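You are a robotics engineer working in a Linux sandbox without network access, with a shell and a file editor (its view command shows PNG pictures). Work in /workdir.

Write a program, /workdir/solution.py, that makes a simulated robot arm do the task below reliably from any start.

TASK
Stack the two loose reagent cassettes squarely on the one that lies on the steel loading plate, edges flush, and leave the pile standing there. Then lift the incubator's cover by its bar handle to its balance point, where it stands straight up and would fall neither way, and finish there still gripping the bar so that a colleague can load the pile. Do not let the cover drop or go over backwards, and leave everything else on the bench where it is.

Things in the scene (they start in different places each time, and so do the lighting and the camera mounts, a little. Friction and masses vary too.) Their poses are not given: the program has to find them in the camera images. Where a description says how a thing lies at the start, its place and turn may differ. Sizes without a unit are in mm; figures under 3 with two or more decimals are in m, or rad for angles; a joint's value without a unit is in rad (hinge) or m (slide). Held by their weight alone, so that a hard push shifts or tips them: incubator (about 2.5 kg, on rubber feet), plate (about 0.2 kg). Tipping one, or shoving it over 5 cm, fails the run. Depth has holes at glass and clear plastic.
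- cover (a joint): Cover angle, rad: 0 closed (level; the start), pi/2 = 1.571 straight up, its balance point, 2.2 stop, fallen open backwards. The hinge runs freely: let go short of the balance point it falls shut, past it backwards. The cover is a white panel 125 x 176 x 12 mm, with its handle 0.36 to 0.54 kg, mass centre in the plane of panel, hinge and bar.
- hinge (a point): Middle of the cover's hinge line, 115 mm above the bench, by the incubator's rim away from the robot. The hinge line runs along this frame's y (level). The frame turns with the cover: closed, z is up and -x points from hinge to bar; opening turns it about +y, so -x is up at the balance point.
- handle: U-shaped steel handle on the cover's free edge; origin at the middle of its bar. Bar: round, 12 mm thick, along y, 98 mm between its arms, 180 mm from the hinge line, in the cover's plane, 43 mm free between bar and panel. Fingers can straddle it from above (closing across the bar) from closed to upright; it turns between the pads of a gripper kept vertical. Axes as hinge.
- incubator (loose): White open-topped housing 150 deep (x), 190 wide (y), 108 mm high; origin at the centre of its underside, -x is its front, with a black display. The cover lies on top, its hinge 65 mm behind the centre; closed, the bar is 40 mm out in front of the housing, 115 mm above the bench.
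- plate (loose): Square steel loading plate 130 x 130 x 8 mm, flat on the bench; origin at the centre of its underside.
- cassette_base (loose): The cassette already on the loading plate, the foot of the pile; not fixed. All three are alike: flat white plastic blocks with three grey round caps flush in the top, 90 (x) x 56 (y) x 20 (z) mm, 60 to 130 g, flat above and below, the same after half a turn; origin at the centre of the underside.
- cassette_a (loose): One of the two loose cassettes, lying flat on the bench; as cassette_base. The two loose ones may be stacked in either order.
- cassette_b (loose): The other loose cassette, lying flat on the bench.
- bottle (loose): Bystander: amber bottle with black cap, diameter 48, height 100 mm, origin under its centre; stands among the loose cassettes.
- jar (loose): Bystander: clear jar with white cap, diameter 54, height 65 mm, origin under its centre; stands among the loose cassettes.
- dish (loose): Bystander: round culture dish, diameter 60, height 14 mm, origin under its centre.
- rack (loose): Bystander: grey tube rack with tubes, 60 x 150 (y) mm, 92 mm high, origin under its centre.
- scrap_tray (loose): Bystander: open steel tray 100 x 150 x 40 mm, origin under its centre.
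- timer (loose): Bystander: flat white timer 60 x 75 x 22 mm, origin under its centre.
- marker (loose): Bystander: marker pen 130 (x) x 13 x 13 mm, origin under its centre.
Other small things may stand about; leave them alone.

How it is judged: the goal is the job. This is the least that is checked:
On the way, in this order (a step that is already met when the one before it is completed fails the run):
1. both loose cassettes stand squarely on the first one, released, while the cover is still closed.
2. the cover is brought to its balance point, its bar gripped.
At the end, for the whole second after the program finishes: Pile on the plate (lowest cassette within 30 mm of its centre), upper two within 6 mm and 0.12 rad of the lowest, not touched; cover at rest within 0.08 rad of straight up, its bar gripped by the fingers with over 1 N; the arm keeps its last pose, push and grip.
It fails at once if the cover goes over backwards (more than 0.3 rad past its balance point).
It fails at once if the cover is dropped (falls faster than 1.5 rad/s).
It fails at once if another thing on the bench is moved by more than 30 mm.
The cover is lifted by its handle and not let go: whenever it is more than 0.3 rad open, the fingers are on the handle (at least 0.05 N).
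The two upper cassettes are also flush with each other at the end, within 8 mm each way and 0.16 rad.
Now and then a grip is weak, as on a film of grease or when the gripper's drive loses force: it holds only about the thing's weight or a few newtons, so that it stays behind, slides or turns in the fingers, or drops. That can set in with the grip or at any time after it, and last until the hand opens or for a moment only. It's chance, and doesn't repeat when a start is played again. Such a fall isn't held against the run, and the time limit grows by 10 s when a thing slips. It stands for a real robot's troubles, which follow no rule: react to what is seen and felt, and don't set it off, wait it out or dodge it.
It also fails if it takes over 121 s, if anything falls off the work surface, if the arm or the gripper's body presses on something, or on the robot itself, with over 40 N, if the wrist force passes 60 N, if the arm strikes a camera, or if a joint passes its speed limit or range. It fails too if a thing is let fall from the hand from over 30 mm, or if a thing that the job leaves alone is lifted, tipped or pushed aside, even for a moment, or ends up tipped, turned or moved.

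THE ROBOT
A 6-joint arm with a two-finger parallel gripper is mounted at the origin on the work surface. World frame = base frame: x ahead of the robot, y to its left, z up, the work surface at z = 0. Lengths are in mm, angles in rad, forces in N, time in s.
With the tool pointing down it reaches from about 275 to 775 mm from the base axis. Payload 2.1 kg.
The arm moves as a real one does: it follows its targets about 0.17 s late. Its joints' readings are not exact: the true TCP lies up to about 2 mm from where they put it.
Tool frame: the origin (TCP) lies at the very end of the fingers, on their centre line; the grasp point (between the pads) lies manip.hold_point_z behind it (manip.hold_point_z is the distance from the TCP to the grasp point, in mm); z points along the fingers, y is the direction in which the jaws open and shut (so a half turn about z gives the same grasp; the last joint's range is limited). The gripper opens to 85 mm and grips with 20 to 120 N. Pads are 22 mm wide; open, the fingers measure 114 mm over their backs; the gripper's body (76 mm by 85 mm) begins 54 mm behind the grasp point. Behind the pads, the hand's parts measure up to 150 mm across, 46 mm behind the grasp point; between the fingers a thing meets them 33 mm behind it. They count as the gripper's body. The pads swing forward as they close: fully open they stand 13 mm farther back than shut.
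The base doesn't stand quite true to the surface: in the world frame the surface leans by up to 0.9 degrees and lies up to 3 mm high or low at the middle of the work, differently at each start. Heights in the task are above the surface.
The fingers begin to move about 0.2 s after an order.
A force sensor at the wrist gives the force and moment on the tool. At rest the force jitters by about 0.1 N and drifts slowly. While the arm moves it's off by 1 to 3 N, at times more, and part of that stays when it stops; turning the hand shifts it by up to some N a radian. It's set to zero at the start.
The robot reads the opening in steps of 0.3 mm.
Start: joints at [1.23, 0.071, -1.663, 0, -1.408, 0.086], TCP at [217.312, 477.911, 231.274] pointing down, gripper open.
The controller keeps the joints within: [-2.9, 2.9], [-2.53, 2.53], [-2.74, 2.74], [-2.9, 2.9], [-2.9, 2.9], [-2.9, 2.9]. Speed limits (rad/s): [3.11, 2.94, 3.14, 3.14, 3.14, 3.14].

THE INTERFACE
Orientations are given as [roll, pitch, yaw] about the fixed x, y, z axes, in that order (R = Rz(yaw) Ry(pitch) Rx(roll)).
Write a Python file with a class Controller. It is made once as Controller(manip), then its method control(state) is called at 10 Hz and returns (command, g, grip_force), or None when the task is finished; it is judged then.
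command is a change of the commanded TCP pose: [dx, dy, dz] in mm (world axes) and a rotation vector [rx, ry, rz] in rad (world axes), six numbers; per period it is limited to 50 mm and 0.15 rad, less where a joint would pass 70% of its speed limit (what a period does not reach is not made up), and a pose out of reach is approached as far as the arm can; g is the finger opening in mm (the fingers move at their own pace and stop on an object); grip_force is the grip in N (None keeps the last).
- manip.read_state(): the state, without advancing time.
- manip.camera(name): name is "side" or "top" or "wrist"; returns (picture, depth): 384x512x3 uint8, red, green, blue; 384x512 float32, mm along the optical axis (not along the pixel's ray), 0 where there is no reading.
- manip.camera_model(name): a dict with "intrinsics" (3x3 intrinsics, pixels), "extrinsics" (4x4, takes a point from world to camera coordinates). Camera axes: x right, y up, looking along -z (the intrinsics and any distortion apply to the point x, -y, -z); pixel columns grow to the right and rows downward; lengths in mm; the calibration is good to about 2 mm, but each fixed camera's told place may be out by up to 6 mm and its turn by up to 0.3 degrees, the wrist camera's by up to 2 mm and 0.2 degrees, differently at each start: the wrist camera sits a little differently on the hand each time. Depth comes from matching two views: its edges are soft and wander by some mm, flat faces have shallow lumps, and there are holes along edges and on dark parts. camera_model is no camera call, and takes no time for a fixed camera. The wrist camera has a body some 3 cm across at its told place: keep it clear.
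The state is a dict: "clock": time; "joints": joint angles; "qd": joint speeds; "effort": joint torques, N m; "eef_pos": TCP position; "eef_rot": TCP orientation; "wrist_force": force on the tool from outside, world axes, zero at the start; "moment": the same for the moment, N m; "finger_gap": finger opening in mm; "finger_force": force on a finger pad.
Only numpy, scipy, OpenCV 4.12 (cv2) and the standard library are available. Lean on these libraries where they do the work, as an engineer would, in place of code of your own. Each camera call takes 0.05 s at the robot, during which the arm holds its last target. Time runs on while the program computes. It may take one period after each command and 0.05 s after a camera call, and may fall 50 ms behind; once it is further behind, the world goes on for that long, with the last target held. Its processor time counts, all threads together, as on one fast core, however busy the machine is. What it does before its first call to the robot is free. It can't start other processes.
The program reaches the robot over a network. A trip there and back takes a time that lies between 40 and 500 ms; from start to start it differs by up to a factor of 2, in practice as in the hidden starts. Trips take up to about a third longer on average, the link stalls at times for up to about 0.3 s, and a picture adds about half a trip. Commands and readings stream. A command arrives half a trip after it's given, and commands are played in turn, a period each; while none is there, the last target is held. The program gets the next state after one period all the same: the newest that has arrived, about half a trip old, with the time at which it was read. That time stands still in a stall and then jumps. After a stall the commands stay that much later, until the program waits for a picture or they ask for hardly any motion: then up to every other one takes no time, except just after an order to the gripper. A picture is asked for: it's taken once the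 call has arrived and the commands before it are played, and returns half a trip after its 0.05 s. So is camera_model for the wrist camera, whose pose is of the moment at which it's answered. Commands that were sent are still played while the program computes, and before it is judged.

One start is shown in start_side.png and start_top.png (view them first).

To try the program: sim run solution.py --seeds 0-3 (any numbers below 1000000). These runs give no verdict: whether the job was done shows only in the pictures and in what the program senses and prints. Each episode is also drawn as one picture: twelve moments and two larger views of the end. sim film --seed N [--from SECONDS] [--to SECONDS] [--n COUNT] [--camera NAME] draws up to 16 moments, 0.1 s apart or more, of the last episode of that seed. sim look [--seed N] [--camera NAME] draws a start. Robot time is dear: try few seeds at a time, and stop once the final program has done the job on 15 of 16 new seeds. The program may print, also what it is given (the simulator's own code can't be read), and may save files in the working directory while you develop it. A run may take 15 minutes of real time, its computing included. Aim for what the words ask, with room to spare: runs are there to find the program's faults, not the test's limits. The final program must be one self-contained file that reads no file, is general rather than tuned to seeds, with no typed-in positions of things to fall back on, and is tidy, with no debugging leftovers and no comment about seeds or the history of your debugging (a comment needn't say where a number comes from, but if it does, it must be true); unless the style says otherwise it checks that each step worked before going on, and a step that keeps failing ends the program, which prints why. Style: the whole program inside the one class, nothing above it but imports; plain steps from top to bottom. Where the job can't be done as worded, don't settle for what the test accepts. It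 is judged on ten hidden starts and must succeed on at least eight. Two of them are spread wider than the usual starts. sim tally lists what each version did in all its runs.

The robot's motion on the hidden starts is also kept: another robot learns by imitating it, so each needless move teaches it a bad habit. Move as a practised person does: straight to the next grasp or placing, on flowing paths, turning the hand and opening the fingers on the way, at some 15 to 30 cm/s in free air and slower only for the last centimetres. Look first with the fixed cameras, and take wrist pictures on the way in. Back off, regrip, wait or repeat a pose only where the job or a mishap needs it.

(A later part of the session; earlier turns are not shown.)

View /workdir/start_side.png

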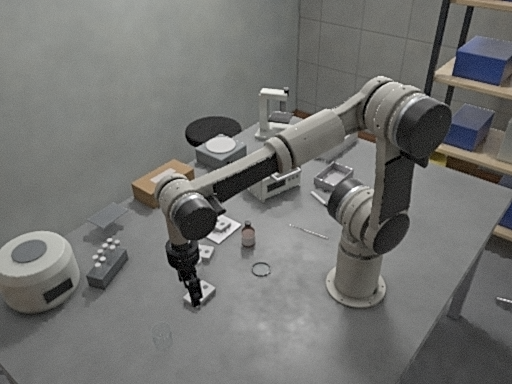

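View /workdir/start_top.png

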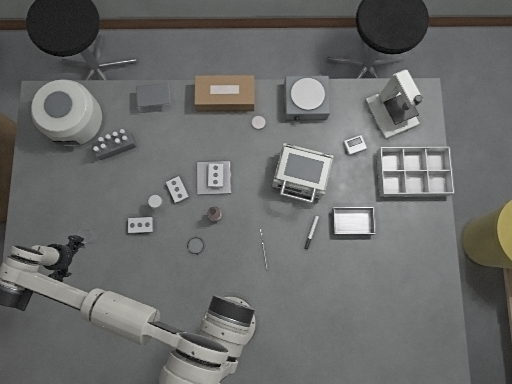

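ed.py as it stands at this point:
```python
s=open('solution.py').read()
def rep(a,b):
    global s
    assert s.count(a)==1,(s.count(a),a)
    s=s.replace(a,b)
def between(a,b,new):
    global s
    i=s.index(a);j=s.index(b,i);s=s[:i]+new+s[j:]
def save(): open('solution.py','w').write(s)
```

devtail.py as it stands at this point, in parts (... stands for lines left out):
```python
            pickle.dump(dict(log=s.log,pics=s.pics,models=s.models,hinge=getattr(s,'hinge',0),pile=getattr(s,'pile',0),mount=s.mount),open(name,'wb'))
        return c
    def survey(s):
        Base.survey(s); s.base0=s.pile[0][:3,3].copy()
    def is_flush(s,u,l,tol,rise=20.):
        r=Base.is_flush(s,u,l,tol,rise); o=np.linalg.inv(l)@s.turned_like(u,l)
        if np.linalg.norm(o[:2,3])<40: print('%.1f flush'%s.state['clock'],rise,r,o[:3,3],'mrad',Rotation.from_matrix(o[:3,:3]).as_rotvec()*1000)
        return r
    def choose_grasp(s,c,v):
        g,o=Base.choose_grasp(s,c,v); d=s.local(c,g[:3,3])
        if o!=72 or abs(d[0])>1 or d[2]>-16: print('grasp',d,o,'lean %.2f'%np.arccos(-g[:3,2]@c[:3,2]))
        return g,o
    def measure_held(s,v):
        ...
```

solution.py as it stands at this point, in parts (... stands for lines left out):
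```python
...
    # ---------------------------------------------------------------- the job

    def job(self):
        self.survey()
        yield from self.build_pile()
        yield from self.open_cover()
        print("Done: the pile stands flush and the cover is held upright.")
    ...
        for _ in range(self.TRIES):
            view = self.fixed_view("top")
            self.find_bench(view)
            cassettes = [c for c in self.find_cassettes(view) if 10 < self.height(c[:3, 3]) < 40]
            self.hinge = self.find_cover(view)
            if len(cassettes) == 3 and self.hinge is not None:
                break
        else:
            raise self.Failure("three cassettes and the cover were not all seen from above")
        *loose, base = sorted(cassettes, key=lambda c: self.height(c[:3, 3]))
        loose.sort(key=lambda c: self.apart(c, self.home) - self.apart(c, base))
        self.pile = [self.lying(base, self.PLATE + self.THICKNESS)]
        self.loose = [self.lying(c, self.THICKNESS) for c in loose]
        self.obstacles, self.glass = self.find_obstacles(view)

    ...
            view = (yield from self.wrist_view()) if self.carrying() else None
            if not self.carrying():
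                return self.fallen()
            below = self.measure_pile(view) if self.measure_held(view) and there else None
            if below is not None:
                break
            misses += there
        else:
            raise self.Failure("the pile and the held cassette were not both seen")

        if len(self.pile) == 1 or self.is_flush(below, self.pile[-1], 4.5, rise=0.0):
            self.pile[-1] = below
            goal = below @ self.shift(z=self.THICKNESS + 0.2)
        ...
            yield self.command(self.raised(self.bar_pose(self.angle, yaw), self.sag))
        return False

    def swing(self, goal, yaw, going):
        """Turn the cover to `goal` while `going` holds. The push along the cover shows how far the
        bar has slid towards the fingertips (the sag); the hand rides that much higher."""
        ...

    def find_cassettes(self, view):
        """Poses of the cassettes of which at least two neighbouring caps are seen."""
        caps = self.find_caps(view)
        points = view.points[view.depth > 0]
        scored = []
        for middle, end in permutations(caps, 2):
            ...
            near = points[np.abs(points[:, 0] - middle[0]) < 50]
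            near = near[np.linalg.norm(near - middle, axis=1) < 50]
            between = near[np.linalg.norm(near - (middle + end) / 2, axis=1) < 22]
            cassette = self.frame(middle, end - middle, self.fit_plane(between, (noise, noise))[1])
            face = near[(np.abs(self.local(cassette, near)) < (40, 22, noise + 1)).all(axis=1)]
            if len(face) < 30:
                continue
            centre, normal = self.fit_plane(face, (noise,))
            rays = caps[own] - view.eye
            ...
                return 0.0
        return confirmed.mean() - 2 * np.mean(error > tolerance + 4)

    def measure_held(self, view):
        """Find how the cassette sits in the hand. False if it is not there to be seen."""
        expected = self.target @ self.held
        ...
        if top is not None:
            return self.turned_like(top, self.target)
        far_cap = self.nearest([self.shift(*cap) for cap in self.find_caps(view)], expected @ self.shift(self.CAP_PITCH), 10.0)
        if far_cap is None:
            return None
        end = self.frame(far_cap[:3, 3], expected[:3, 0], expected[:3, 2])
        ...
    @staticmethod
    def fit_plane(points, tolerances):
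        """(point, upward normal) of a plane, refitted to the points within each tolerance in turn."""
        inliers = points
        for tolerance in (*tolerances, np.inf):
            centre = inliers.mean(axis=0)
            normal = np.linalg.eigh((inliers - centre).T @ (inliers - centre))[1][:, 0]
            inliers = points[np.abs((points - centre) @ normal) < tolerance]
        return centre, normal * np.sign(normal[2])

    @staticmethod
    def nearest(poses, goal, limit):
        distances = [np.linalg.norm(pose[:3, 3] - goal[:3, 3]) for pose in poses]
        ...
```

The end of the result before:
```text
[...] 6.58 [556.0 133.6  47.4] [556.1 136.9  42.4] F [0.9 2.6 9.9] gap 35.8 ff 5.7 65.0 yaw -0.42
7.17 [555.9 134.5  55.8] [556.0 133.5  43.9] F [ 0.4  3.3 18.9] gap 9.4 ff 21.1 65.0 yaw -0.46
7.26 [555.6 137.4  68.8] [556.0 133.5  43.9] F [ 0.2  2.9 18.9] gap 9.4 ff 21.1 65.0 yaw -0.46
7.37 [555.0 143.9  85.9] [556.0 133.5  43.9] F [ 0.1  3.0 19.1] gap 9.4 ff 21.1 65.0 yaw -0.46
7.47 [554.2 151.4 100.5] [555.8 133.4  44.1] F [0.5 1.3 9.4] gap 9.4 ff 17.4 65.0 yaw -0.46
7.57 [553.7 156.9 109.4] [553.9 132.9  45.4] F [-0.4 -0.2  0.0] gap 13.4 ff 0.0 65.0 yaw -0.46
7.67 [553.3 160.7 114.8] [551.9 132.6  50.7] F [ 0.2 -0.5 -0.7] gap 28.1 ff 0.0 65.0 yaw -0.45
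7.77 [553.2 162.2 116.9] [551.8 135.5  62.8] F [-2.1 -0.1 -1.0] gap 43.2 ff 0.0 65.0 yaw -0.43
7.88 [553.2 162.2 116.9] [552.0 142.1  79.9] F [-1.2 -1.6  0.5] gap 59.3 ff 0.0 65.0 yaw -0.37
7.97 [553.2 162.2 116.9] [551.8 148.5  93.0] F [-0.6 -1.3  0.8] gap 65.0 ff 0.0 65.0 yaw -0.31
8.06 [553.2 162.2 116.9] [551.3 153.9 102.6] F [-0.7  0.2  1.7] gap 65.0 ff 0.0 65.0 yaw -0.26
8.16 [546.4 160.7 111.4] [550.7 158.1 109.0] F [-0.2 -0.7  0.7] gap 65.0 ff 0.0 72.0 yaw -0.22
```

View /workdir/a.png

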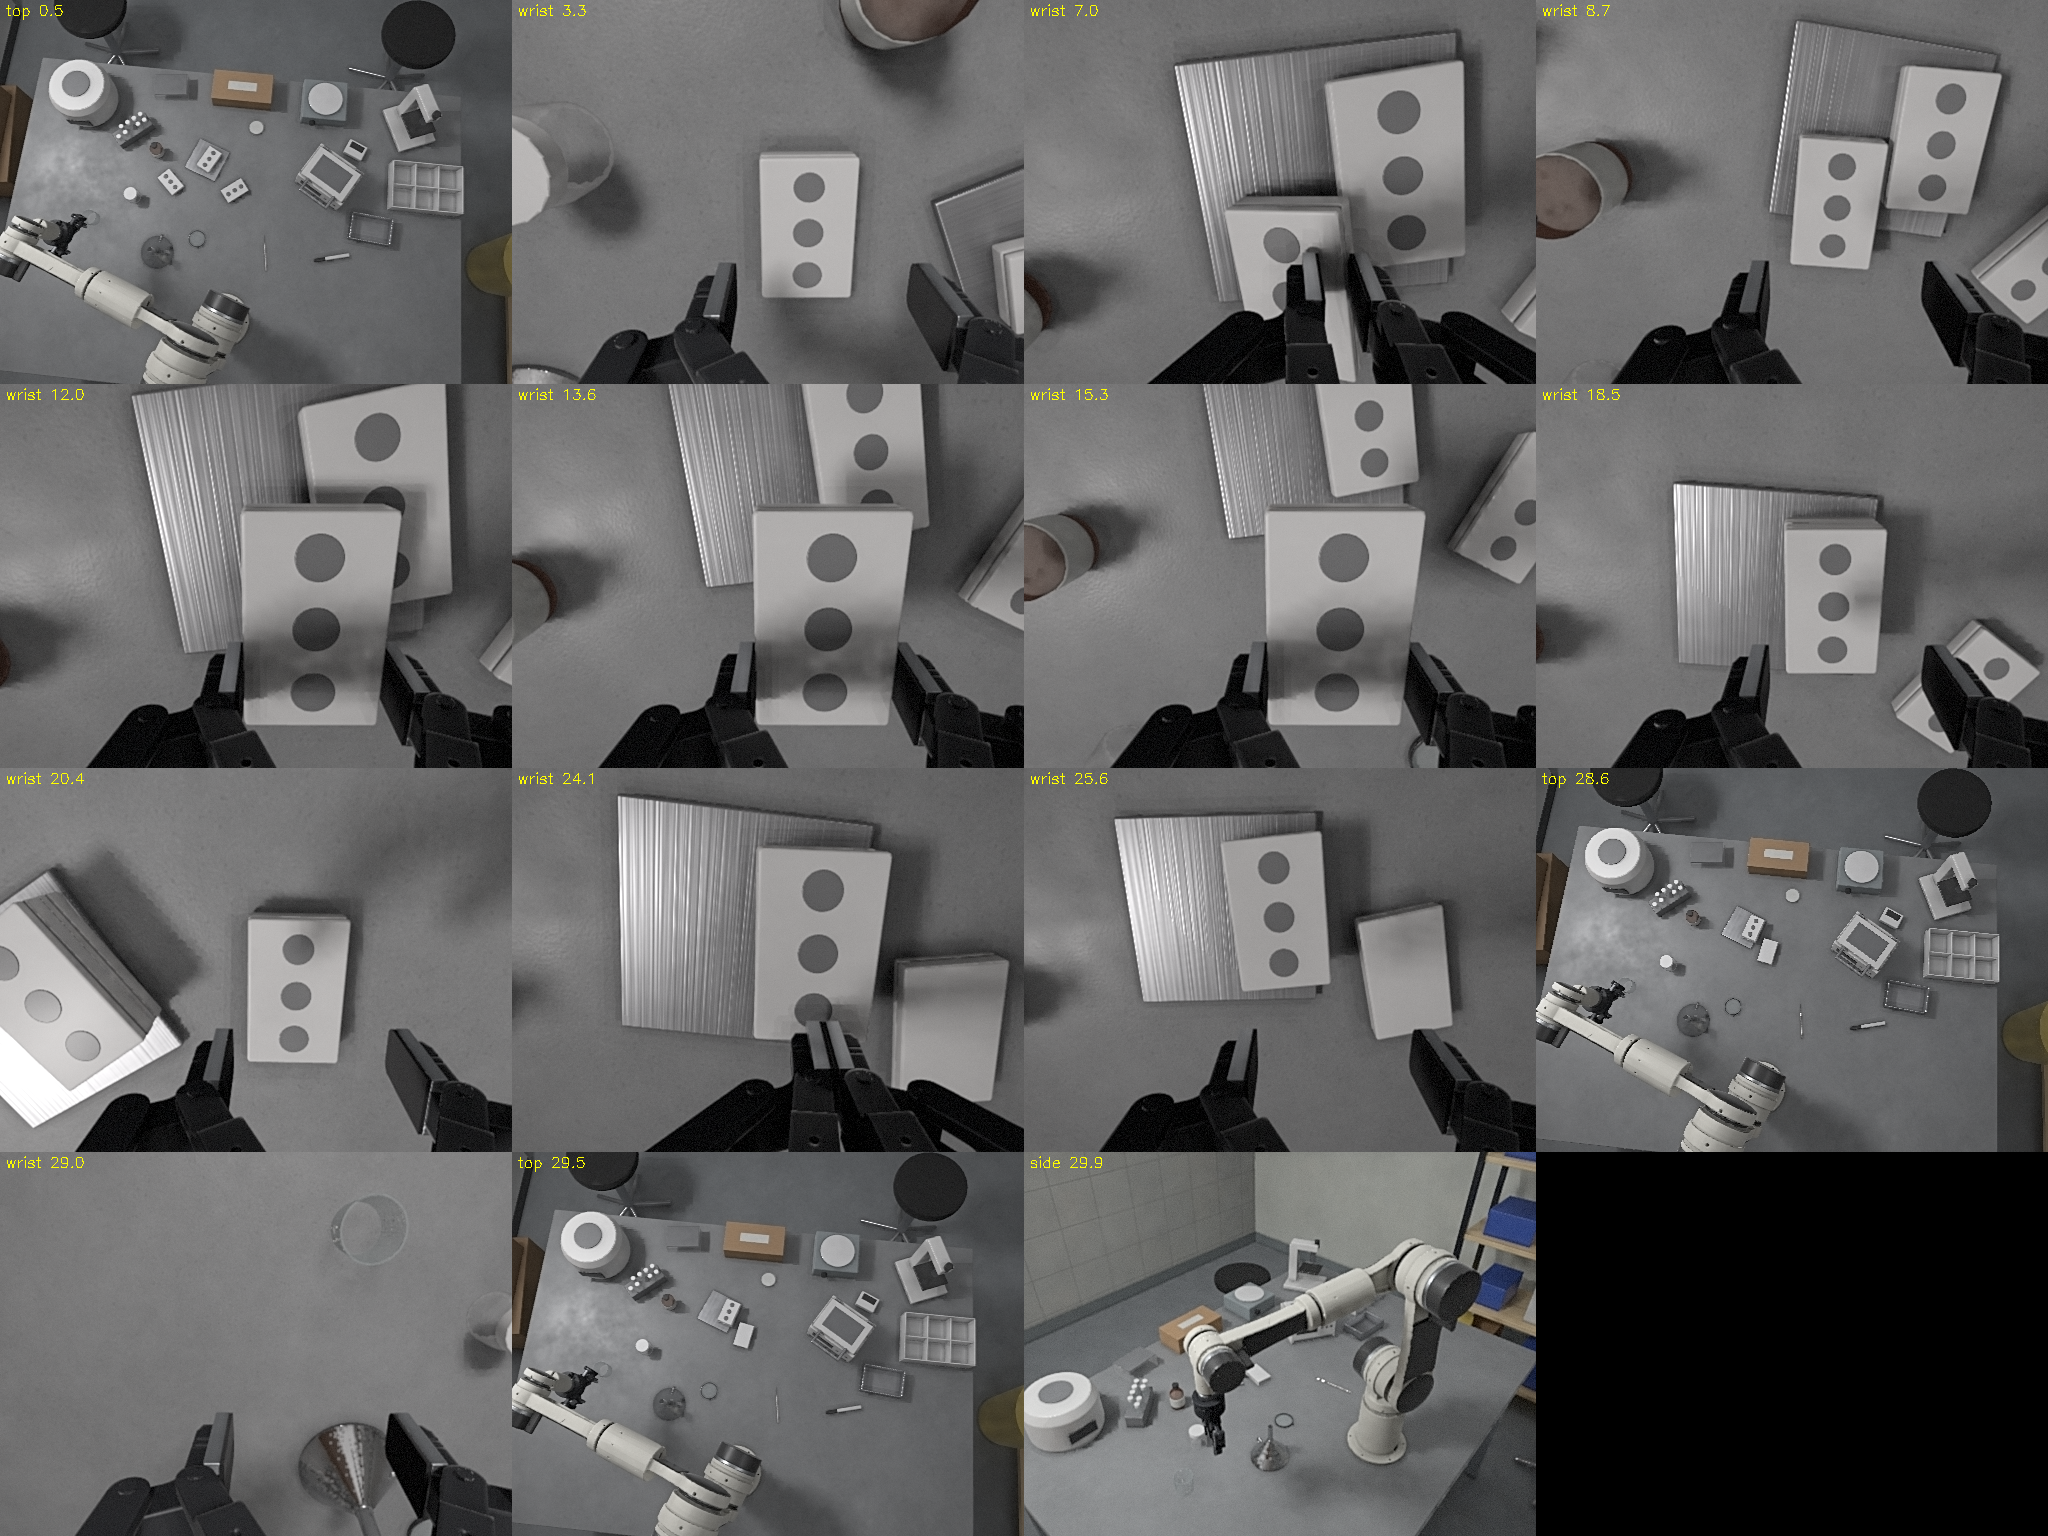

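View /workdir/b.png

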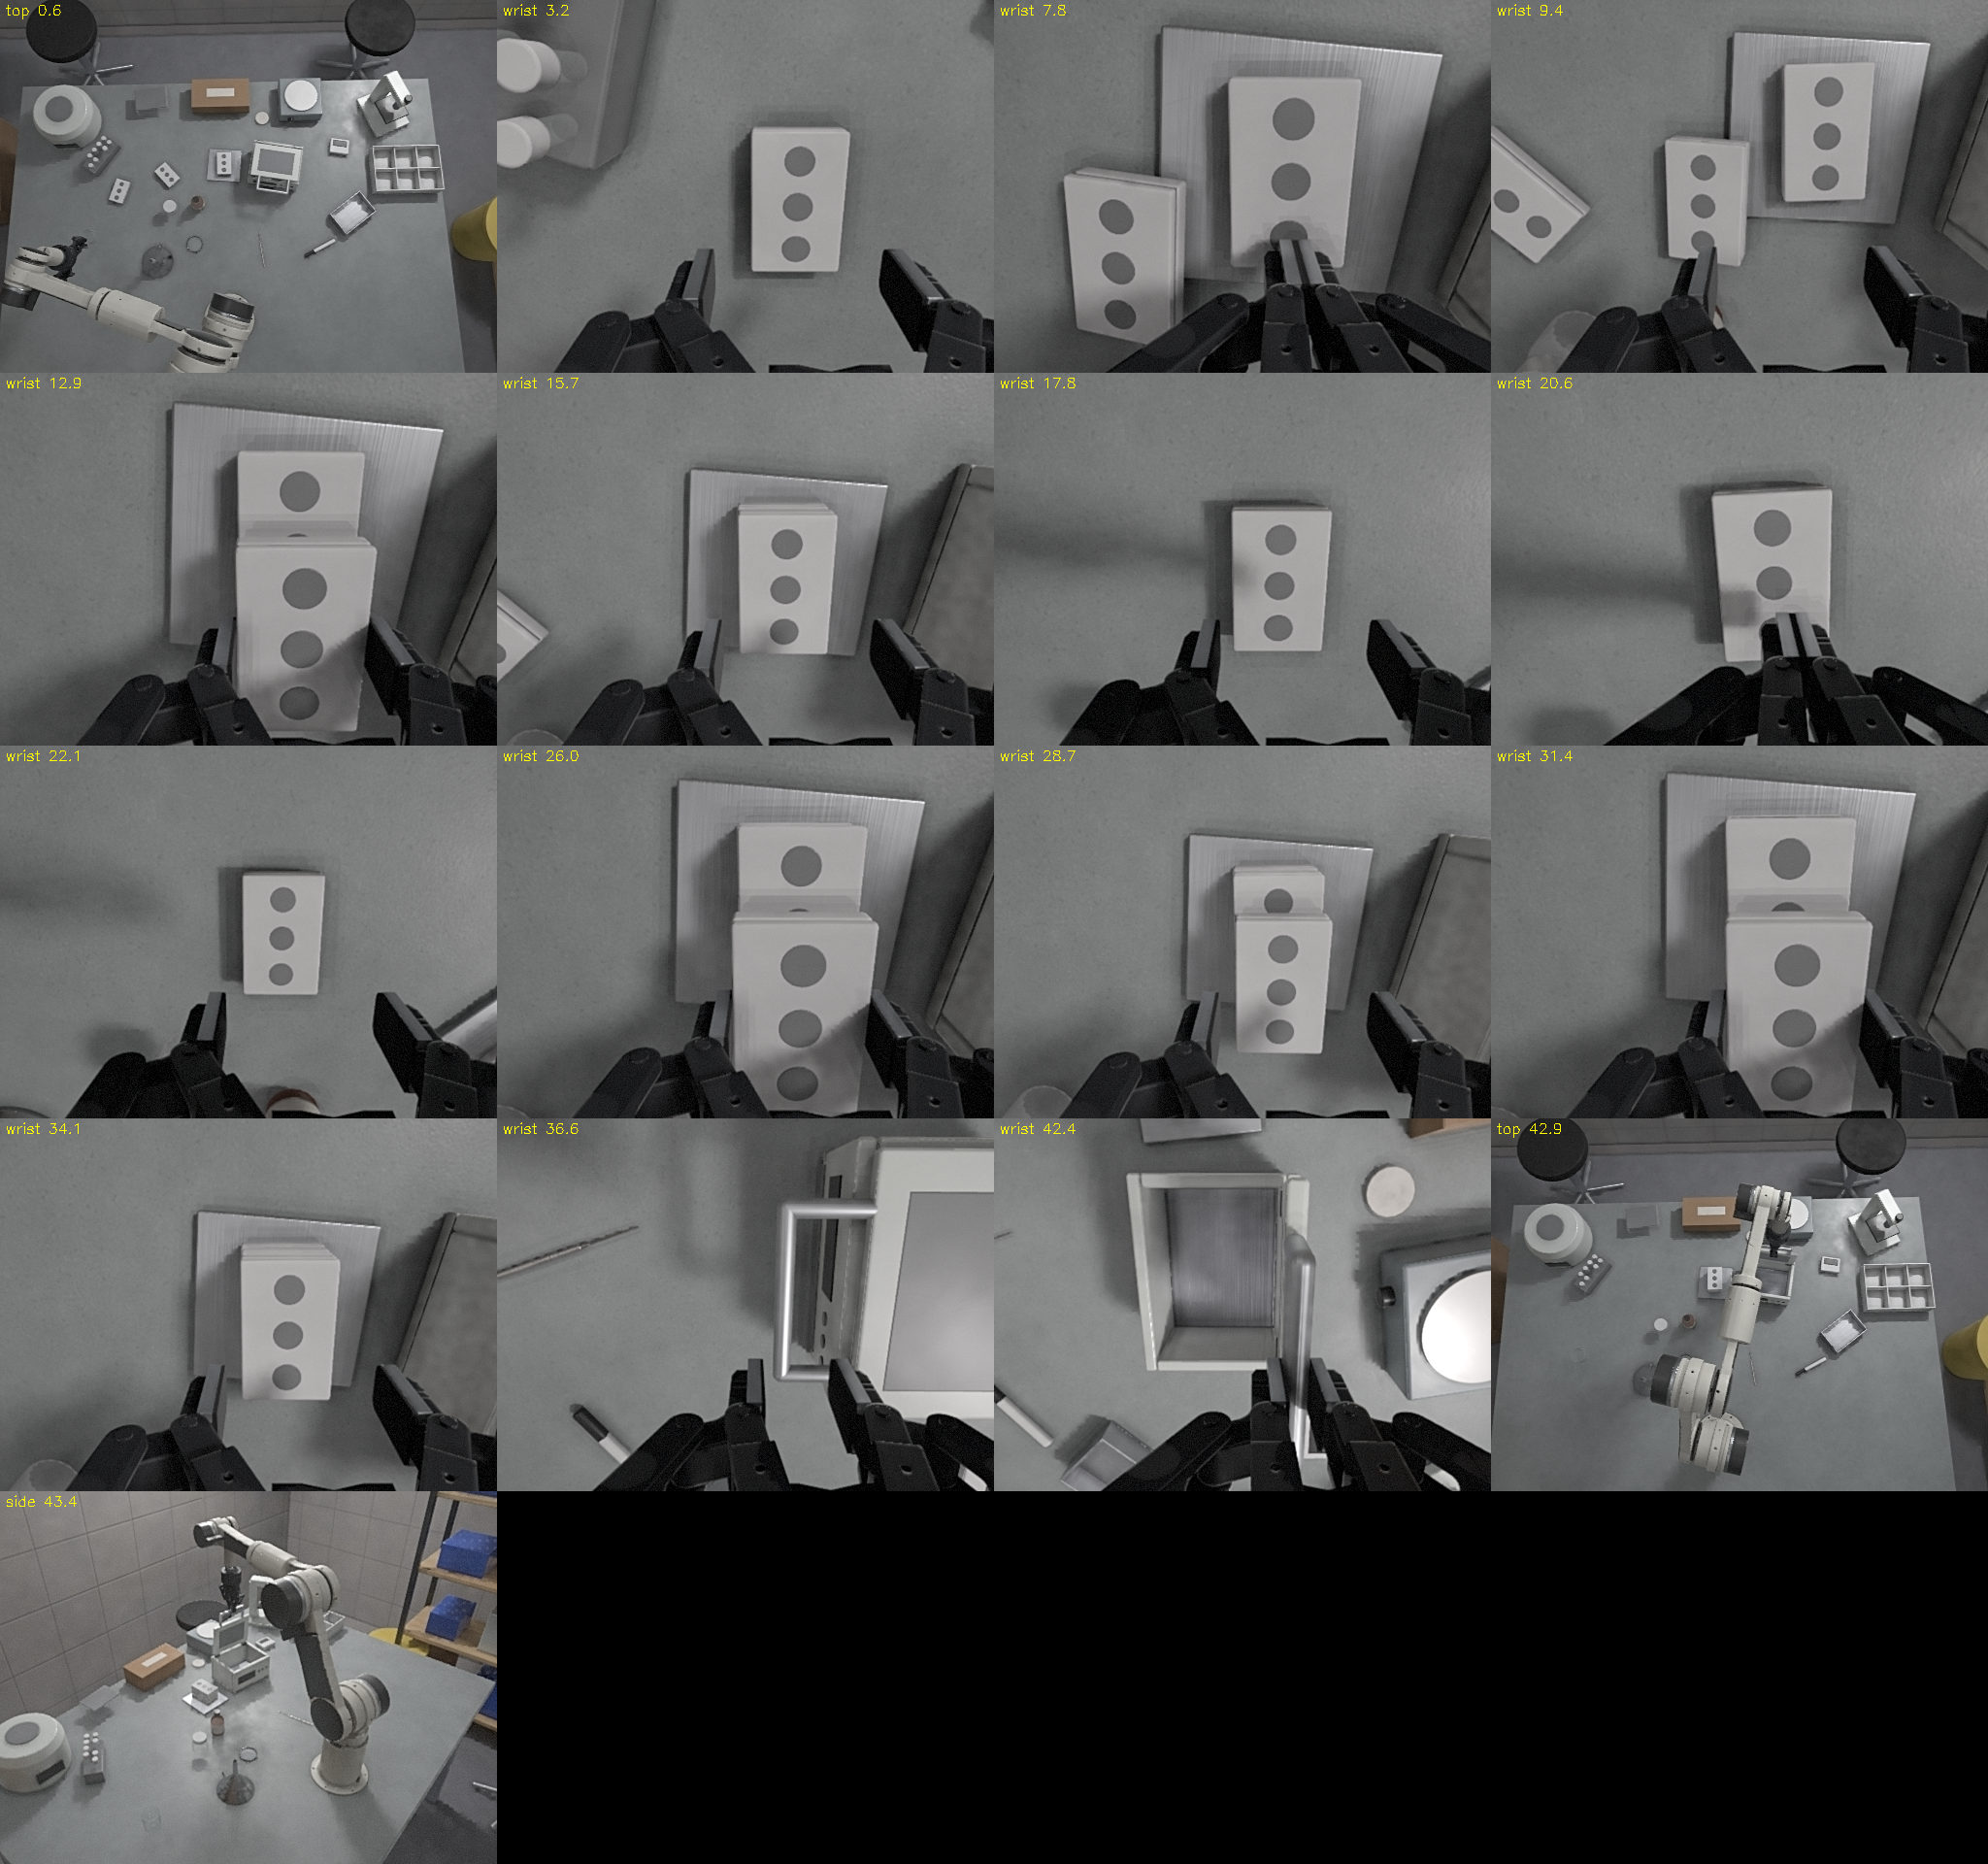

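```bash
cd /workdir; python3 - <<'E'
from ed import *
rep("        self.survey()\n","        yield from self.survey()\n")
rep("""            cassettes = [c for c in self.find_cassettes(view) if 10 < self.height(c[:3, 3]) < 40]
            self.hinge = self.find_cover(view)
            if len(cassettes) == 3 and self.hinge is not None:
                break
""","""            self.hinge = self.find_cover(view)
            cassettes = self.find_cassettes(view)
            if len(cassettes) < 3:  # the hand may hide one
                under_hand = self.find_cassettes((yield from self.wrist_view()))
                cassettes += [c for c in under_hand if self.nearest(cassettes, c, 50.0) is None]
            cassettes = [c for c in cassettes if 10 < self.height(c[:3, 3]) < 40][:3]
            if len(cassettes) == 3 and self.hinge is not None:
                break
""")
rep("""            below = self.measure_pile(view) if self.measure_held(view) and there else None
            if below is not None:
                break
""","""            below = self.measure_load_and_pile(view)
            if there and below is not None:
                break
""")
rep("self.is_flush(below, self.pile[-1], 4.5, rise=0.0)","self.is_flush(below, self.pile[-1], 5.0, rise=0.0)")
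between("    def measure_held(","        if far_cap is None",'''    def measure_load_and_pile(self, view):
        """Find how the cassette sits in the hand, and return the pile's top; None if either is not seen."""
        seen = self.find_cassettes(view)
        load = self.nearest(seen, self.target @ self.held, 25.0)
        if load is None:
            load = self.target @ self.held
            if self.support(view, load) < 0.7:
                return None
        top = self.nearest([c for c in seen if c is not load], self.pile[-1], 45.0)
        if top is None:
            top = self.measure_far_end(view, self.turned_like(self.pile[-1], self.target))

        # The pads centre the cassette, so a sideways offset in the picture is the camera mount's.
        correction = self.shift(y=-self.in_tool(load)[1, 3])
        self.mount, self.held = correction @ self.mount, correction @ self.in_tool(load)
        return None if top is None else self.target @ correction @ self.in_tool(top)

    def measure_far_end(self, view, expected):
        """The pose of a mostly hidden cassette, from its far cap and the edge beyond that."""
        far_cap = self.nearest([self.shift(*cap) for cap in view.caps], expected @ self.shift(self.CAP_PITCH), 12.0)
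''')
rep("        caps = self.find_caps(view)\n","        caps = view.caps = self.find_caps(view)\n")
rep("""            cassette = self.frame(middle, end - middle, self.fit_plane(between, (noise, noise))[1])
""","""            if len(between) < 30:
                continue
            cassette = self.frame(middle, end - middle, self.fit_plane(between, (noise, noise))[1])
""")
rep("            if len(face) < 30:\n","            if len(face) < 30 or cassette[:3, 2] @ self.up < 0.5:\n")
rep("""            inliers = points[np.abs((points - centre) @ normal) < tolerance]
""","""            distances = np.abs((points - centre) @ normal)
            inliers = points[distances <= max(tolerance, np.percentile(distances, 10))]
""")
rep("""        inliers = points
        for tolerance in (*tolerances, np.inf):
            centre = inliers.mean(axis=0)
            normal = np.linalg.eigh((inliers - centre).T @ (inliers - centre))[1][:, 0]
""","""        inliers = points = points[::1 + len(points) // 6000]
        for tolerance in (*tolerances, np.inf):
            centre = inliers.mean(axis=0)
            normal = np.linalg.eigh((inliers - centre).T @ (inliers - centre))[1][:, 0]
""")
save()
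s=open('devtail.py').read()
i=s.index("    def measure_held(");j=s.index("    def swing(")
s=s[:i]+'''    def measure_load_and_pile(s,v):
        r=Base.measure_load_and_pile(s,v); o=None if r is None else np.linalg.inv(s.turned_like(s.pile[-1],r))@r
        print('%.1f held'%s.state['clock'],s.held[:3,3],s.held[:3,0]*1000,'pile',None if r is None else (s.local(s.target,r[:3,3]),o[:3,3],float(round(s.yaw(o),3)))); return r
'''+s[j:]
s=s.replace("Base.survey(s); s.base0","yield from Base.survey(s); s.base0").replace("np.arccos(-g[:3,2]@c[:3,2])","np.arccos(min(1,-g[:3,2]@c[:3,2]))").replace("if np.linalg.norm(o[:2,3])<40:","if np.linalg.norm(o[:2,3])<40 and (rise or not r):")
open('devtail.py','w').write(s)
E
sed -i 's/c.survey()/list(c.survey())/' rp.py; cat solution.py
```

```text
from itertools import permutations, product
from types import SimpleNamespace

import cv2
import numpy as np
from scipy.interpolate import BPoly
from scipy.ndimage import gaussian_filter1d
from scipy.spatial.transform import Rotation, Slerp


class Controller:
    """Stacks two cassettes on a third, then lifts the incubator's cover upright.

    The steps are generators that yield one command per control period. Poses are 4x4 matrices in
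    the world frame, in mm. A cassette's frame is at the centre of its top face, x along it, z up.
    """

    PERIOD = 0.1
    SPEED, SOFT_SPEED, COVER_SPEED = 270.0, 45.0, 120.0  # mm/s
    ACCELERATION = 600.0                                 # mm/s^2
    TURN_SPEED = 1.2                                     # rad/s
    WRIST_RANGE, REACH = 2.7, 760.0
    MARGIN = 22.0                                        # room kept round the hand in transit
    GRIP = 20.0                                          # N
    TRIES = 5

    LENGTH, WIDTH, THICKNESS = 90.0, 56.0, 20.0          # cassette
    CAP_SIZE, CAP_PITCH = 18.0, 28.0
    PLATE = 8.0                                          # its thickness
    BOTTLE_RADIUS, BOTTLE_HEIGHT = 24.0, 100.0
    GLASS_HEIGHT = 70.0                                  # assumed where the depth has a hole
    WIDE, NARROW = 72.0, 65.0                            # finger openings round a cassette
    CASSETTE_DEPTH = 18.5                                # TCP below the top face
    LOOK_HEIGHT = 70.0                                   # wrist pictures: this far above the goal
    PILE_LOOK_HEIGHT, PILE_LOOK_BACK = 11.0, 34.0        # the pile's far cap shows past the load

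    COVER_TOP, PANEL_MIDDLE = 121.0, 68.5                # above the bench; in front of the hinge
    BAR_RADIUS, BAR_SIZE = 180.0, 12.0                   # radius: from the hinge line
    BAR_OPENING, BAR_DEPTH = 30.0, 24.0                  # depth: TCP below the bar's axis
    BAR_STIFFNESS = 12.0                                 # N/mm, of fingers and incubator together
    SAG_LIMIT = 11.0                                     # the bar may slide this far down the pads

    class Failure(Exception):
        """A step that keeps failing; it ends the program."""

    def __init__(self, manip):
        self.manip = manip
        self.steps = self.job()

    def control(self, state):
        self.state = state
        try:
            return next(self.steps, None)
        except self.Failure as why:
            print("Stopped:", why)
            return None

    # ---------------------------------------------------------------- the job

    def job(self):
        yield from self.survey()
        yield from self.build_pile()
        yield from self.open_cover()
        print("Done: the pile stands flush and the cover is held upright.")

    def survey(self):
        """Find the bench, the cassettes, the cover and the obstacles from above."""
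        self.home = self.target = self.tool_pose()
        self.opening = self.state["finger_gap"]
        model = self.manip.camera_model("wrist")
        self.lens = model["intrinsics"]
        self.mount = np.linalg.inv(model["extrinsics"] @ self.home)
        self.aligned = False
        self.held = None  # the carried cassette, in the tool's frame
        for _ in range(self.TRIES):
            view = self.fixed_view("top")
            self.find_bench(view)
            self.hinge = self.find_cover(view)
            cassettes = self.find_cassettes(view)
            if len(cassettes) < 3:  # the hand may hide one
                under_hand = self.find_cassettes((yield from self.wrist_view()))
                cassettes += [c for c in under_hand if self.nearest(cassettes, c, 50.0) is None]
            cassettes = [c for c in cassettes if 10 < self.height(c[:3, 3]) < 40][:3]
            if len(cassettes) == 3 and self.hinge is not None:
                break
        else:
            raise self.Failure("three cassettes and the cover were not all seen from above")
        *loose, base = sorted(cassettes, key=lambda c: self.height(c[:3, 3]))
        loose.sort(key=lambda c: self.apart(c, self.home) - self.apart(c, base))
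        self.pile = [self.lying(base, self.PLATE + self.THICKNESS)]
        self.loose = [self.lying(c, self.THICKNESS) for c in loose]
        self.obstacles, self.glass = self.find_obstacles(view)

    def build_pile(self):
        """Look at the next cassette; unless it already lies flush on the pile, put it there."""
        tries = 0
        while self.loose:
            cassette, view = yield from self.inspect(self.loose.pop(0))
            if self.is_flush(cassette, self.pile[-1], 2.0):
                self.pile.append(cassette)
                continue
            tries += 1
            if tries > 2 * self.TRIES:
                raise self.Failure("the cassettes could not be stacked flush")
            levels = len(self.pile)
            if (yield from self.pick(cassette, view)):
                cassette = yield from self.place(cassette)
            self.loose.insert(levels - len(self.pile), cassette)  # one taken off the pile goes first

    def inspect(self, guess):
        """Hover over where a cassette should be and measure it with the wrist camera."""
        self.opening = np.clip(self.opening, self.NARROW, self.WIDE)
        for _ in range(self.TRIES):
            grasp = self.hand(self.level(guess[:3, 3], self.grasp_yaw(guess)), self.CASSETTE_DEPTH)
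            yield from self.travel(self.raised(grasp, self.LOOK_HEIGHT))
            view = yield from self.wrist_view()
            cassette = self.stray_cassette(view, guess)
            if cassette is not None:
                self.align_survey(cassette[:3, 3] - guess[:3, 3])
                return cassette, view
            print("No cassette under the hand; looking from above.")
            yield from self.travel(self.home)
            guess = self.stray_cassette(self.fixed_view("top"), guess)
            if guess is None:
                break
        raise self.Failure("a cassette is lost, or does not lie caps up")

    def pick(self, cassette, view):
        """Grip the cassette across its width. True if the fingers hold it."""
        grasp, self.opening = self.choose_grasp(cassette, view)
        yield from self.follow(self.approach(grasp), soft=8.0)
        if (yield from self.close_on(self.WIDTH)):
            self.held, self.last_held = self.in_tool(cassette), self.target
            return True
        print("The grip on the cassette did not hold; gripping again.")
        yield from self.release(self.NARROW)
        return False

    def place(self, cassette):
        """Carry the held cassette to the pile and set it down. Returns where to look for it next."""
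        yaw, misses = self.place_yaw(self.target)[1], 0
        for _ in range(self.TRIES):
            firm = self.grips(self.WIDTH)  # a grip that weakens on the way calls for a stop and a look
            there = yield from self.travel(self.pile_hover(yaw, misses),
                                           lambda: self.carrying() and (self.grips(self.WIDTH) or not firm))
            view = (yield from self.wrist_view()) if self.carrying() else None
            if not self.carrying():
                return self.fallen()
            below = self.measure_load_and_pile(view)
            if there and below is not None:
                break
            misses += there
        else:
            raise self.Failure("the pile and the held cassette were not both seen")

        if len(self.pile) == 1 or self.is_flush(below, self.pile[-1], 5.0, rise=0.0):
            self.pile[-1] = below
            goal = below @ self.shift(z=self.THICKNESS + 0.2)
        else:
            print("The pile has been disturbed; putting this cassette back to set it right.")
            self.pile.pop()
            self.loose.insert(0, below)
            goal = self.turned_like(cassette, self.target)
            if not (yield from self.travel(self.raised(goal @ np.linalg.inv(self.held), 20.0), self.carrying)):
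                return self.fallen()
        if not (yield from self.follow(self.approach(goal @ np.linalg.inv(self.held)), 10.0, self.carrying)):
            return self.fallen()
        yield from self.wait(1)
        yield from self.release(self.NARROW)
        return goal

    def fallen(self):
        """Where to look for a cassette that has just left the fingers: from high enough to clear
        it if it lies on the pile or stands on end."""
        print("The cassette slipped from the fingers; fetching it.")
        cassette, self.held = self.last_held @ self.held, None
        return self.lying(cassette, 65.0)

    def open_cover(self):
        """Grip the bar from above and lead it round the hinge with the hand kept vertical."""
        for _ in range(self.TRIES):
            self.opening = self.BAR_OPENING
            yaw = self.nearest_yaw(self.yaw(self.hinge) + np.pi / 2, self.bar_pose(0, 0))
            yield from self.travel(self.raised(self.bar_pose(0, yaw), 100.0) @ self.shift(x=-15.0))
            hinge = self.measure_cover((yield from self.wrist_view()))
            if hinge is None:
                print("The closed cover was not recognised; looking again.")
                continue
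            self.hinge = hinge
            yield from self.follow(self.approach(self.bar_pose(0, yaw)), soft=8.0)
            self.force_zero = self.state["wrist_force"]
            if (yield from self.close_on(self.BAR_SIZE)) and (yield from self.lift_cover(yaw)):
                return
            print("The grip on the bar did not hold; gripping it again.")
            yield from self.release(self.BAR_OPENING)
        raise self.Failure("the cover could not be lifted")

    def lift_cover(self, yaw):
        """True once the cover stands upright with its bar gripped; otherwise it is left shut."""
        self.angle = self.sag = 0.0
        yield from self.swing(np.pi / 2, yaw, lambda: self.holds(self.BAR_SIZE) and self.sag < self.SAG_LIMIT)
        if self.angle == np.pi / 2:
            yield from self.settle()
            if self.holds(self.BAR_SIZE) and self.state["finger_force"] > 4.0:
                return True

        # Set the cover down, and feel for its seat before letting go.
        yield from self.swing(0.0, yaw, lambda: self.holds(self.BAR_SIZE))
        yield from self.settle()
        while self.holds(self.BAR_SIZE) and self.sag > -2.0 and self.bar_force()[2] < 5.0:
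            self.sag -= 0.6
            yield self.command(self.raised(self.bar_pose(self.angle, yaw), self.sag))
        return False

    def swing(self, goal, yaw, going):
        """Turn the cover to `goal` while `going` holds. The push along the cover shows how far the
        bar has slid towards the fingertips (the sag); the hand rides that much higher."""
        speed = 0.0
        while self.angle != goal:
            x, _, z = self.local(self.hinge, self.state["eef_pos"] + self.up * self.BAR_DEPTH)
            angle = np.arctan2(z, -x)
            push = self.bar_force() @ (-np.cos(angle), 0, np.sin(angle))
            excess = push - np.clip(push, -5.0, 5.0)
            if excess:
                planned = np.hypot(x, z - (self.BAR_SIZE / 2) * np.sin(angle) - self.sag)
                stretch = planned - self.BAR_RADIUS + excess / self.BAR_STIFFNESS
                self.sag += np.clip(0.4 * stretch * np.sin(angle) / (np.sin(angle) ** 2 + 0.1), -1.5, 1.5)

            left = abs(goal - self.angle) * self.BAR_RADIUS
            wanted = min(self.COVER_SPEED * np.clip(1.3 - abs(excess) / 15, 0.25, 1), 12 + 3.5 * left)
            speed = min(wanted, speed + self.ACCELERATION / 2 * self.PERIOD) if going() else speed / 2
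            step = speed * self.PERIOD
            self.angle = goal if step >= left else self.angle + np.copysign(step / self.BAR_RADIUS, goal - self.angle)
            yield self.command(self.raised(self.bar_pose(self.angle, yaw), self.sag))
            if speed < 10:
                return

    def bar_force(self):
        """The bar's force on the hand, in the hinge's axes."""
        return (self.state["wrist_force"] - self.force_zero) @ self.hinge[:3, :3]

    # ---------------------------------------------------------------- choosing hand poses

    def hand(self, frame, depth):
        """The tool pointing down onto a frame, x along its x, the TCP `depth` below its origin."""
        return frame @ np.diag([1.0, -1.0, -1.0, 1.0]) @ self.shift(z=depth)

    def bar_pose(self, angle, yaw):
        """The tool on the bar when the cover is `angle` open. As the bar turns it rolls on the pad
        it leans on, towards the fingertips by about its own radius."""
        rise = (self.BAR_RADIUS + self.BAR_SIZE / 2) * np.sin(angle)
        bar = self.hinge @ self.shift(x=-self.BAR_RADIUS * np.cos(angle), z=rise)
        across = np.copysign(np.pi / 2, np.sin(yaw - self.yaw(self.hinge)))
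        return self.hand(bar @ self.spin(across), self.BAR_DEPTH)

    def pile_hover(self, yaw, misses=0):
        """The tool holding its load just over the pile and a little short of it; further back and
        higher for each look that has missed the pile."""
        tilt = 0.0 if self.held is None else self.LENGTH / 2 * abs(self.held[2, 0])
        x, _, z = (0.0, 0.0, -self.CASSETTE_DEPTH) if self.held is None else self.held[:3, 3]
        back = x + self.PILE_LOOK_BACK + 22.0 * misses
        height = tilt + self.THICKNESS + self.PILE_LOOK_HEIGHT + 45.0 * misses
        return self.hand(self.level(self.pile[-1][:3, 3], yaw) @ self.shift(x=-back, z=height), -z)

    def leg_time(self, start, goal):
        """About how long a move takes, with a penalty past the reach or the last joint's range."""
        turn = self.wrap(self.yaw(goal) - self.yaw(start))
        wrist = self.wrap(np.arctan2(start[1, 3], start[0, 3]) - self.yaw(start))
        swing = np.arctan2(goal[1, 3], goal[0, 3]) - np.arctan2(start[1, 3], start[0, 3])
        barred = abs(wrist + swing - turn) > self.WRIST_RANGE
        beyond = max(np.hypot(*goal[:2, 3]) - self.REACH, 0.0)
        seconds = max(self.apart(start, goal) / self.SPEED, abs(turn) / self.TURN_SPEED)
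        return seconds + 0.2 * abs(turn) + 100 * barred + 0.1 * beyond

    def nearest_yaw(self, yaw, goal):
        return min((yaw, yaw + np.pi), key=lambda a: self.leg_time(self.target, self.level(goal[:3, 3], a)))

    def place_yaw(self, start):
        """(cost, yaw) of the better way round to bring a cassette from `start` to the pile."""
        options = []
        for yaw in self.yaw(self.pile[-1]) + np.array([0, np.pi]):
            hover = self.pile_hover(yaw)
            detour = self.apart(start, hover) + self.PILE_LOOK_BACK - self.apart(start, self.pile[-1])
            options.append((self.leg_time(start, hover) + 2 * detour / self.SPEED, yaw))
        return min(options)

    def grasp_yaw(self, cassette):
        """The better way round to grip a cassette, counting the way on to the pile."""
< truncated lines 289-515 >
...p.bincount(labels.ravel()) - 50) < 42)[0]:
            cap = (labels == label) & (view.depth > 0)
            if cap.any() and holes[cap].mean() > 0.2 and np.ptp(view.points[cap][:, :2], axis=0).max() < 40:
                yield view.points[cap].mean(axis=0) + np.vstack([ring, ring / 2])

    def align_survey(self, offset):
        """The first close look shows how far the top camera is out; move its findings by that."""
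        if not self.aligned and np.linalg.norm(offset) < 25:
            for pose in self.pile + self.loose + [self.hinge]:
                pose[:3, 3] += offset
            for points in (self.obstacles, self.glass, self.bench):
                points += offset
        self.aligned = True

    def find_caps(self, view):
        """World positions of the round rims of a cap's size that lie whole on a face. Rims are
        traced in local contrast, which gloss and soft shadows hardly change."""
        shade = np.log(np.float32(view.grey) + 10)
        contrast = cv2.GaussianBlur(shade, (0, 0), 0.8) - cv2.GaussianBlur(shade, (0, 0), 2.5)
        depth = cv2.medianBlur(view.depth, 5)
        raised = cv2.dilate(np.uint8((self.height(view.points) > 8) & (view.depth > 0)), np.ones((3, 3)))
        contrast[(raised == 0) | (np.linalg.norm(view.points[..., :2], axis=2) > self.REACH + 100)] = 0
        rims = []
        for level in (-0.008, -0.016, -0.03, -0.06):
            for contour in cv2.findContours(np.uint8(contrast < level), cv2.RETR_LIST, cv2.CHAIN_APPROX_NONE)[0]:
                if not 8 <= len(contour) < 250:
                    continue
                contour = contour[:, 0]
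                pixel = depth[tuple(contour[0, ::-1])] / view.focal
                if not 1.5 * self.CAP_SIZE < len(contour) * pixel < 4 * self.CAP_SIZE:
                    continue
                centre, axes, degrees = cv2.fitEllipseDirect(contour)
                if abs((max(axes) + 0.7) * pixel - self.CAP_SIZE) > 2 + 1.3 * pixel or min(axes) < 0.55 * max(axes):
                    continue
                turned = (contour - centre) @ self.spin(np.radians(degrees))[:2, :2]
                error = np.std(np.linalg.norm(turned / axes, axis=1)) * np.mean(axes)
                if error < 0.7:
                    rims.append((error, centre, max(axes)))
        caps = []
        for _, centre, size in sorted(rims):
            disc = cv2.circle(np.zeros(depth.shape, np.uint8), np.int32(np.round(centre)), round(0.62 * size + 1), 1, -1)
            depths = view.depth[(disc > 0) & (view.depth > 0)]
            if len(depths) > 10 and np.percentile(depths, 2) > 0.992 * np.median(depths) - 8:
                cap = view.eye + view.rays @ (*centre, 1) * np.median(depths)
                if all(np.linalg.norm(cap - other) > self.CAP_SIZE / 2 for other in caps):
                    caps.append(cap)
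        return np.array(caps).reshape(-1, 3)

    def find_cassettes(self, view):
        """Poses of the cassettes of which at least two neighbouring caps are seen."""
        caps = view.caps = self.find_caps(view)
        points = view.points[view.depth > 0]
        scored = []
        for middle, end in permutations(caps, 2):
            noise = 1.5 + 0.002 * np.linalg.norm(middle - view.eye)
            if abs(np.linalg.norm(end - middle) - self.CAP_PITCH) > noise:
                continue
            slots = (caps - middle) @ (end - middle) / np.sum((end - middle) ** 2)
            slots = np.clip(np.round(slots), -1, 1)
            own = np.linalg.norm(caps - middle - slots[:, None] * (end - middle), axis=1) < 1.5 * noise

            # The face's plane comes from the depth; the caps' rays, cut with it, give the rest.
            near = points[np.abs(points[:, 0] - middle[0]) < 50]
            near = near[np.linalg.norm(near - middle, axis=1) < 50]
            between = near[np.linalg.norm(near - (middle + end) / 2, axis=1) < 22]
            if len(between) < 30:
                continue
            cassette = self.frame(middle, end - middle, self.fit_plane(between, (noise, noise))[1])
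            face = near[(np.abs(self.local(cassette, near)) < (40, 22, noise + 1)).all(axis=1)]
            if len(face) < 30 or cassette[:3, 2] @ self.up < 0.5:
                continue
            centre, normal = self.fit_plane(face, (noise,))
            rays = caps[own] - view.eye
            spots = view.eye + rays * ((centre - view.eye) @ normal / (rays @ normal))[:, None]
            direction, origin = np.polyfit(slots[own], spots, 1)
            cassette = self.frame(origin, direction, normal)
            support = self.support(view, cassette)
            if support > 0.35:
                scored.append((support + own.sum(), cassette))
        cassettes = []
        for _, cassette in sorted(scored, key=lambda item: -item[0]):
            if not any((np.abs(self.local(c, cassette[:3, 3])) < (60, 30, 10)).all() for c in cassettes):
                cassettes.append(cassette)
        return cassettes

    def support(self, view, cassette):
        """The share of a cassette's top that the depth confirms, less twice the share it sees past.
        From afar rims are too small to trust, so there the caps' pattern must show as well."""
        x, y = np.meshgrid(np.arange(-40.0, 41.0, 2), np.arange(-22.0, 23.0, 2))
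        columns, rows, depths = self.project(view, cassette, x, y)
        error = cv2.remap(view.depth, columns, rows, cv2.INTER_NEAREST) - depths
        tolerance = 3 + 0.004 * depths
        confirmed = np.abs(error) < tolerance
        if depths.mean() > 700:
            off_cap = np.hypot(x - self.CAP_PITCH * np.round(x / self.CAP_PITCH), y) - self.CAP_SIZE / 2
            shades = cv2.remap(view.grey, columns, rows, cv2.INTER_LINEAR)
            if confirmed.mean() < 0.5 or not np.corrcoef(shades[confirmed], np.clip(off_cap, -2, 2)[confirmed])[0, 1] > 0.7:
                return 0.0
        return confirmed.mean() - 2 * np.mean(error > tolerance + 4)

    def measure_load_and_pile(self, view):
        """Find how the cassette sits in the hand, and return the pile's top; None if either is not seen."""
        seen = self.find_cassettes(view)
        load = self.nearest(seen, self.target @ self.held, 25.0)
        if load is None:
            load = self.target @ self.held
            if self.support(view, load) < 0.7:
                return None
        top = self.nearest([c for c in seen if c is not load], self.pile[-1], 45.0)
        if top is None:
            top = self.measure_far_end(view, self.turned_like(self.pile[-1], self.target))

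        # The pads centre the cassette, so a sideways offset in the picture is the camera mount's.
        correction = self.shift(y=-self.in_tool(load)[1, 3])
        self.mount, self.held = correction @ self.mount, correction @ self.in_tool(load)
        return None if top is None else self.target @ correction @ self.in_tool(top)

    def measure_far_end(self, view, expected):
        """The pose of a mostly hidden cassette, from its far cap and the edge beyond that."""
        far_cap = self.nearest([self.shift(*cap) for cap in view.caps], expected @ self.shift(self.CAP_PITCH), 12.0)
        if far_cap is None:
            return None
        end = self.frame(far_cap[:3, 3], expected[:3, 0], expected[:3, 2])

        # The direction in which the shades along the end's edge add up to the sharpest step.
        x, y = np.meshgrid(self.LENGTH / 2 - self.CAP_PITCH + np.arange(-3, 1.6, 0.25), np.arange(-23.0, 23.5, 0.5))
        turns, steps = np.linspace(-0.15, 0.15, 101), []
        for turn in turns:
            columns, rows, _ = self.project(view, end @ self.spin(turn), x, y)
            shades = cv2.remap(np.float32(view.grey), columns, rows, cv2.INTER_LINEAR)
            steps.append(np.sum(np.diff(shades.mean(axis=0)) ** 2))
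        turn = turns[np.argmax(gaussian_filter1d(steps, 2, mode="nearest"))]
        top = end @ self.spin(turn) @ self.shift(-self.CAP_PITCH)
        return top if abs(turn) < 0.13 and self.support(view, top) > 0.15 else None

    def stray_cassette(self, view, guess):
        """The cassette nearest to `guess` that is neither in the pile nor waiting its turn."""
        def accounted_for(cassette):
            return any(self.apart(c, cassette) < 30 and abs(c[2, 3] - cassette[2, 3]) < 10
                       for c in self.pile + self.loose)
        return self.nearest([c for c in self.find_cassettes(view) if not accounted_for(c)], guess, np.inf)

    def is_flush(self, upper, lower, tolerance, rise=THICKNESS):
        offset = np.linalg.inv(lower) @ self.turned_like(upper, lower)
        return (np.abs(offset[:2, 3]).max() < tolerance and abs(offset[2, 3] - rise) < 4
                and Rotation.from_matrix(offset[:3, :3]).magnitude() < 0.02 * tolerance)

    def find_cover(self, view):
        """The hinge's frame, roughly, from the flat patch that has the panel's height and size."""
        patch = np.uint8(np.abs(self.height(view.points) - self.COVER_TOP - 2) < 12)
        patch = cv2.morphologyEx(cv2.medianBlur(patch, 3), cv2.MORPH_OPEN, np.ones((7, 7)))
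        count, labels = cv2.connectedComponents(patch)
        for label in range(1, count):
            points = view.points[(labels == label) & (np.abs(self.height(view.points) - self.COVER_TOP) < 15)]
            centre, sides, degrees = cv2.minAreaRect(np.float32(points[:, :2]))
            if abs(min(sides) - 132) < 25 and abs(max(sides) - 180) < 25:
                yaw = np.radians(degrees) + np.pi / 2 * (sides[0] > sides[1])
                yaw += np.pi * (np.dot(centre, (np.cos(yaw), np.sin(yaw))) < 0)
                panel = self.level([*centre, np.median(points[:, 2])], yaw)
                return panel @ self.shift(x=self.PANEL_MIDDLE, z=-self.BAR_SIZE / 2)
        return None

    def measure_cover(self, view):
        """The hinge's frame, exactly: the outline of panel and handle fitted to the wrist depth."""
        x, y, z = np.moveaxis(self.local(self.hinge, view.points), -1, 0)
        panel = (np.abs(x + 75) < 35) & (np.abs(y) < 65) & (np.abs(z - 6) < 12)
        if panel.sum() < 1000:
            return None
        centre, normal = self.fit_plane(view.points[panel], (3, 2))
        origin = self.hinge[:3, 3] + normal * ((centre - self.hinge[:3, 3]) @ normal - self.BAR_SIZE / 2)
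        hinge = self.frame(origin, self.hinge[:3, 0], normal)

        z = self.local(hinge, view.points)[..., 2]
        solid = np.float32(np.where(view.depth > 0, np.clip((z + 5) / 6, 0, 1), 0.5))
        unhidden = cv2.erode(np.uint8((view.depth == 0) | (z < 15)), np.ones((9, 9)))
        x, y = np.meshgrid(np.arange(-215.0, -35.0), np.arange(-115.0, 116.0))
        columns, rows, _ = self.project(view, hinge @ self.shift(z=3.0), x, y)
        solid = cv2.remap(solid, columns, rows, cv2.INTER_LINEAR)
        unhidden = cv2.remap(unhidden, columns, rows, cv2.INTER_NEAREST)

        def slab(front, half_width):
            return np.clip(np.minimum(x - front, half_width - np.abs(y)) + 0.5, 0, 1)

        outline = np.float32(np.maximum(slab(-131, 88), slab(-186, 60) - slab(-174, 49)))
        warp = np.eye(2, 3, dtype=np.float32)
        try:
            for blur in (6.0, 1.5):
                match, warp = cv2.findTransformECC(
                    cv2.GaussianBlur(outline, (0, 0), blur), cv2.GaussianBlur(solid, (0, 0), blur), warp,
                    cv2.MOTION_EUCLIDEAN, (cv2.TERM_CRITERIA_COUNT | cv2.TERM_CRITERIA_EPS, 30, 1e-5), unhidden, 1)
        except cv2.error:
            return None
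        corner = np.array([x[0, 0], y[0, 0]])
        moved = warp @ (*-corner, 1) + corner
        return hinge @ self.shift(*moved) @ self.spin(np.arctan2(warp[1, 0], warp[0, 0])) if match > 0.95 else None

    # ---------------------------------------------------------------- geometry

    def tool_pose(self):
        return self.pose(Rotation.from_euler("xyz", self.state["eef_rot"]).as_matrix(), self.state["eef_pos"])

    def height(self, points):
        return (points - self.bench) @ self.up

    def level(self, position, yaw):
        """A frame parallel to the bench."""
        return self.frame(position, np.array([np.cos(yaw), np.sin(yaw), 0]), self.up)

    def lying(self, cassette, height):
        """The cassette laid level, its top `height` above the bench."""
        position = cassette[:3, 3]
        return self.level(position + self.up * (height - self.height(position)), self.yaw(cassette))

    def raised(self, pose, height):
        return self.shift(*self.up * height) @ pose

    def outline(self, cassette):
        """Points on a cassette's top face."""
        points = product(np.linspace(-0.5, 0.5, 7) * self.LENGTH, np.linspace(-0.5, 0.5, 5) * self.WIDTH, [0])
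        return np.array(list(points)) @ cassette[:3, :3].T + cassette[:3, 3]

    def turned_like(self, cassette, other):
        """The same cassette, its frame given a half turn if that brings x nearer to `other`'s."""
        return cassette @ self.spin(np.pi * (cassette[:3, 0] @ other[:3, 0] < 0))

    def frame(self, origin, direction, normal):
        y = np.cross(normal, direction)
        y /= np.linalg.norm(y)
        return self.pose(np.column_stack([np.cross(y, normal), y, normal]), origin)

    def shift(self, x=0.0, y=0.0, z=0.0):
        return self.pose(np.eye(3), (x, y, z))

    def in_tool(self, cassette):
        return np.linalg.inv(self.target) @ self.turned_like(cassette, self.target)

    def spin(self, angle, axis="z"):
        return self.pose(Rotation.from_euler(axis, angle).as_matrix(), (0, 0, 0))

    @staticmethod
    def pose(rotation, position):
        pose = np.eye(4)
        pose[:3, :3], pose[:3, 3] = rotation, position
        return pose

    @staticmethod
    def fit_plane(points, tolerances):
        """(point, upward normal) of a plane, refitted to the points within each tolerance in turn."""
        inliers = points = points[::1 + len(points) // 6000]
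        for tolerance in (*tolerances, np.inf):
            centre = inliers.mean(axis=0)
            normal = np.linalg.eigh((inliers - centre).T @ (inliers - centre))[1][:, 0]
            distances = np.abs((points - centre) @ normal)
            inliers = points[distances <= max(tolerance, np.percentile(distances, 10))]
        return centre, normal * np.sign(normal[2])

    @staticmethod
    def nearest(poses, goal, limit):
        distances = [np.linalg.norm(pose[:3, 3] - goal[:3, 3]) for pose in poses]
        return poses[int(np.argmin(distances))] if poses and min(distances) < limit else None

    @staticmethod
    def local(frame, points):
        return (points - frame[:3, 3]) @ frame[:3, :3]

    @staticmethod
    def apart(first, second):
        """Horizontal distance between two poses."""
        return np.linalg.norm(first[:2, 3] - second[:2, 3])

    @staticmethod
    def yaw(pose):
        return np.arctan2(pose[1, 0], pose[0, 0])

    @staticmethod
    def wrap(angle):
        return (angle + np.pi) % (2 * np.pi) - np.pi
```

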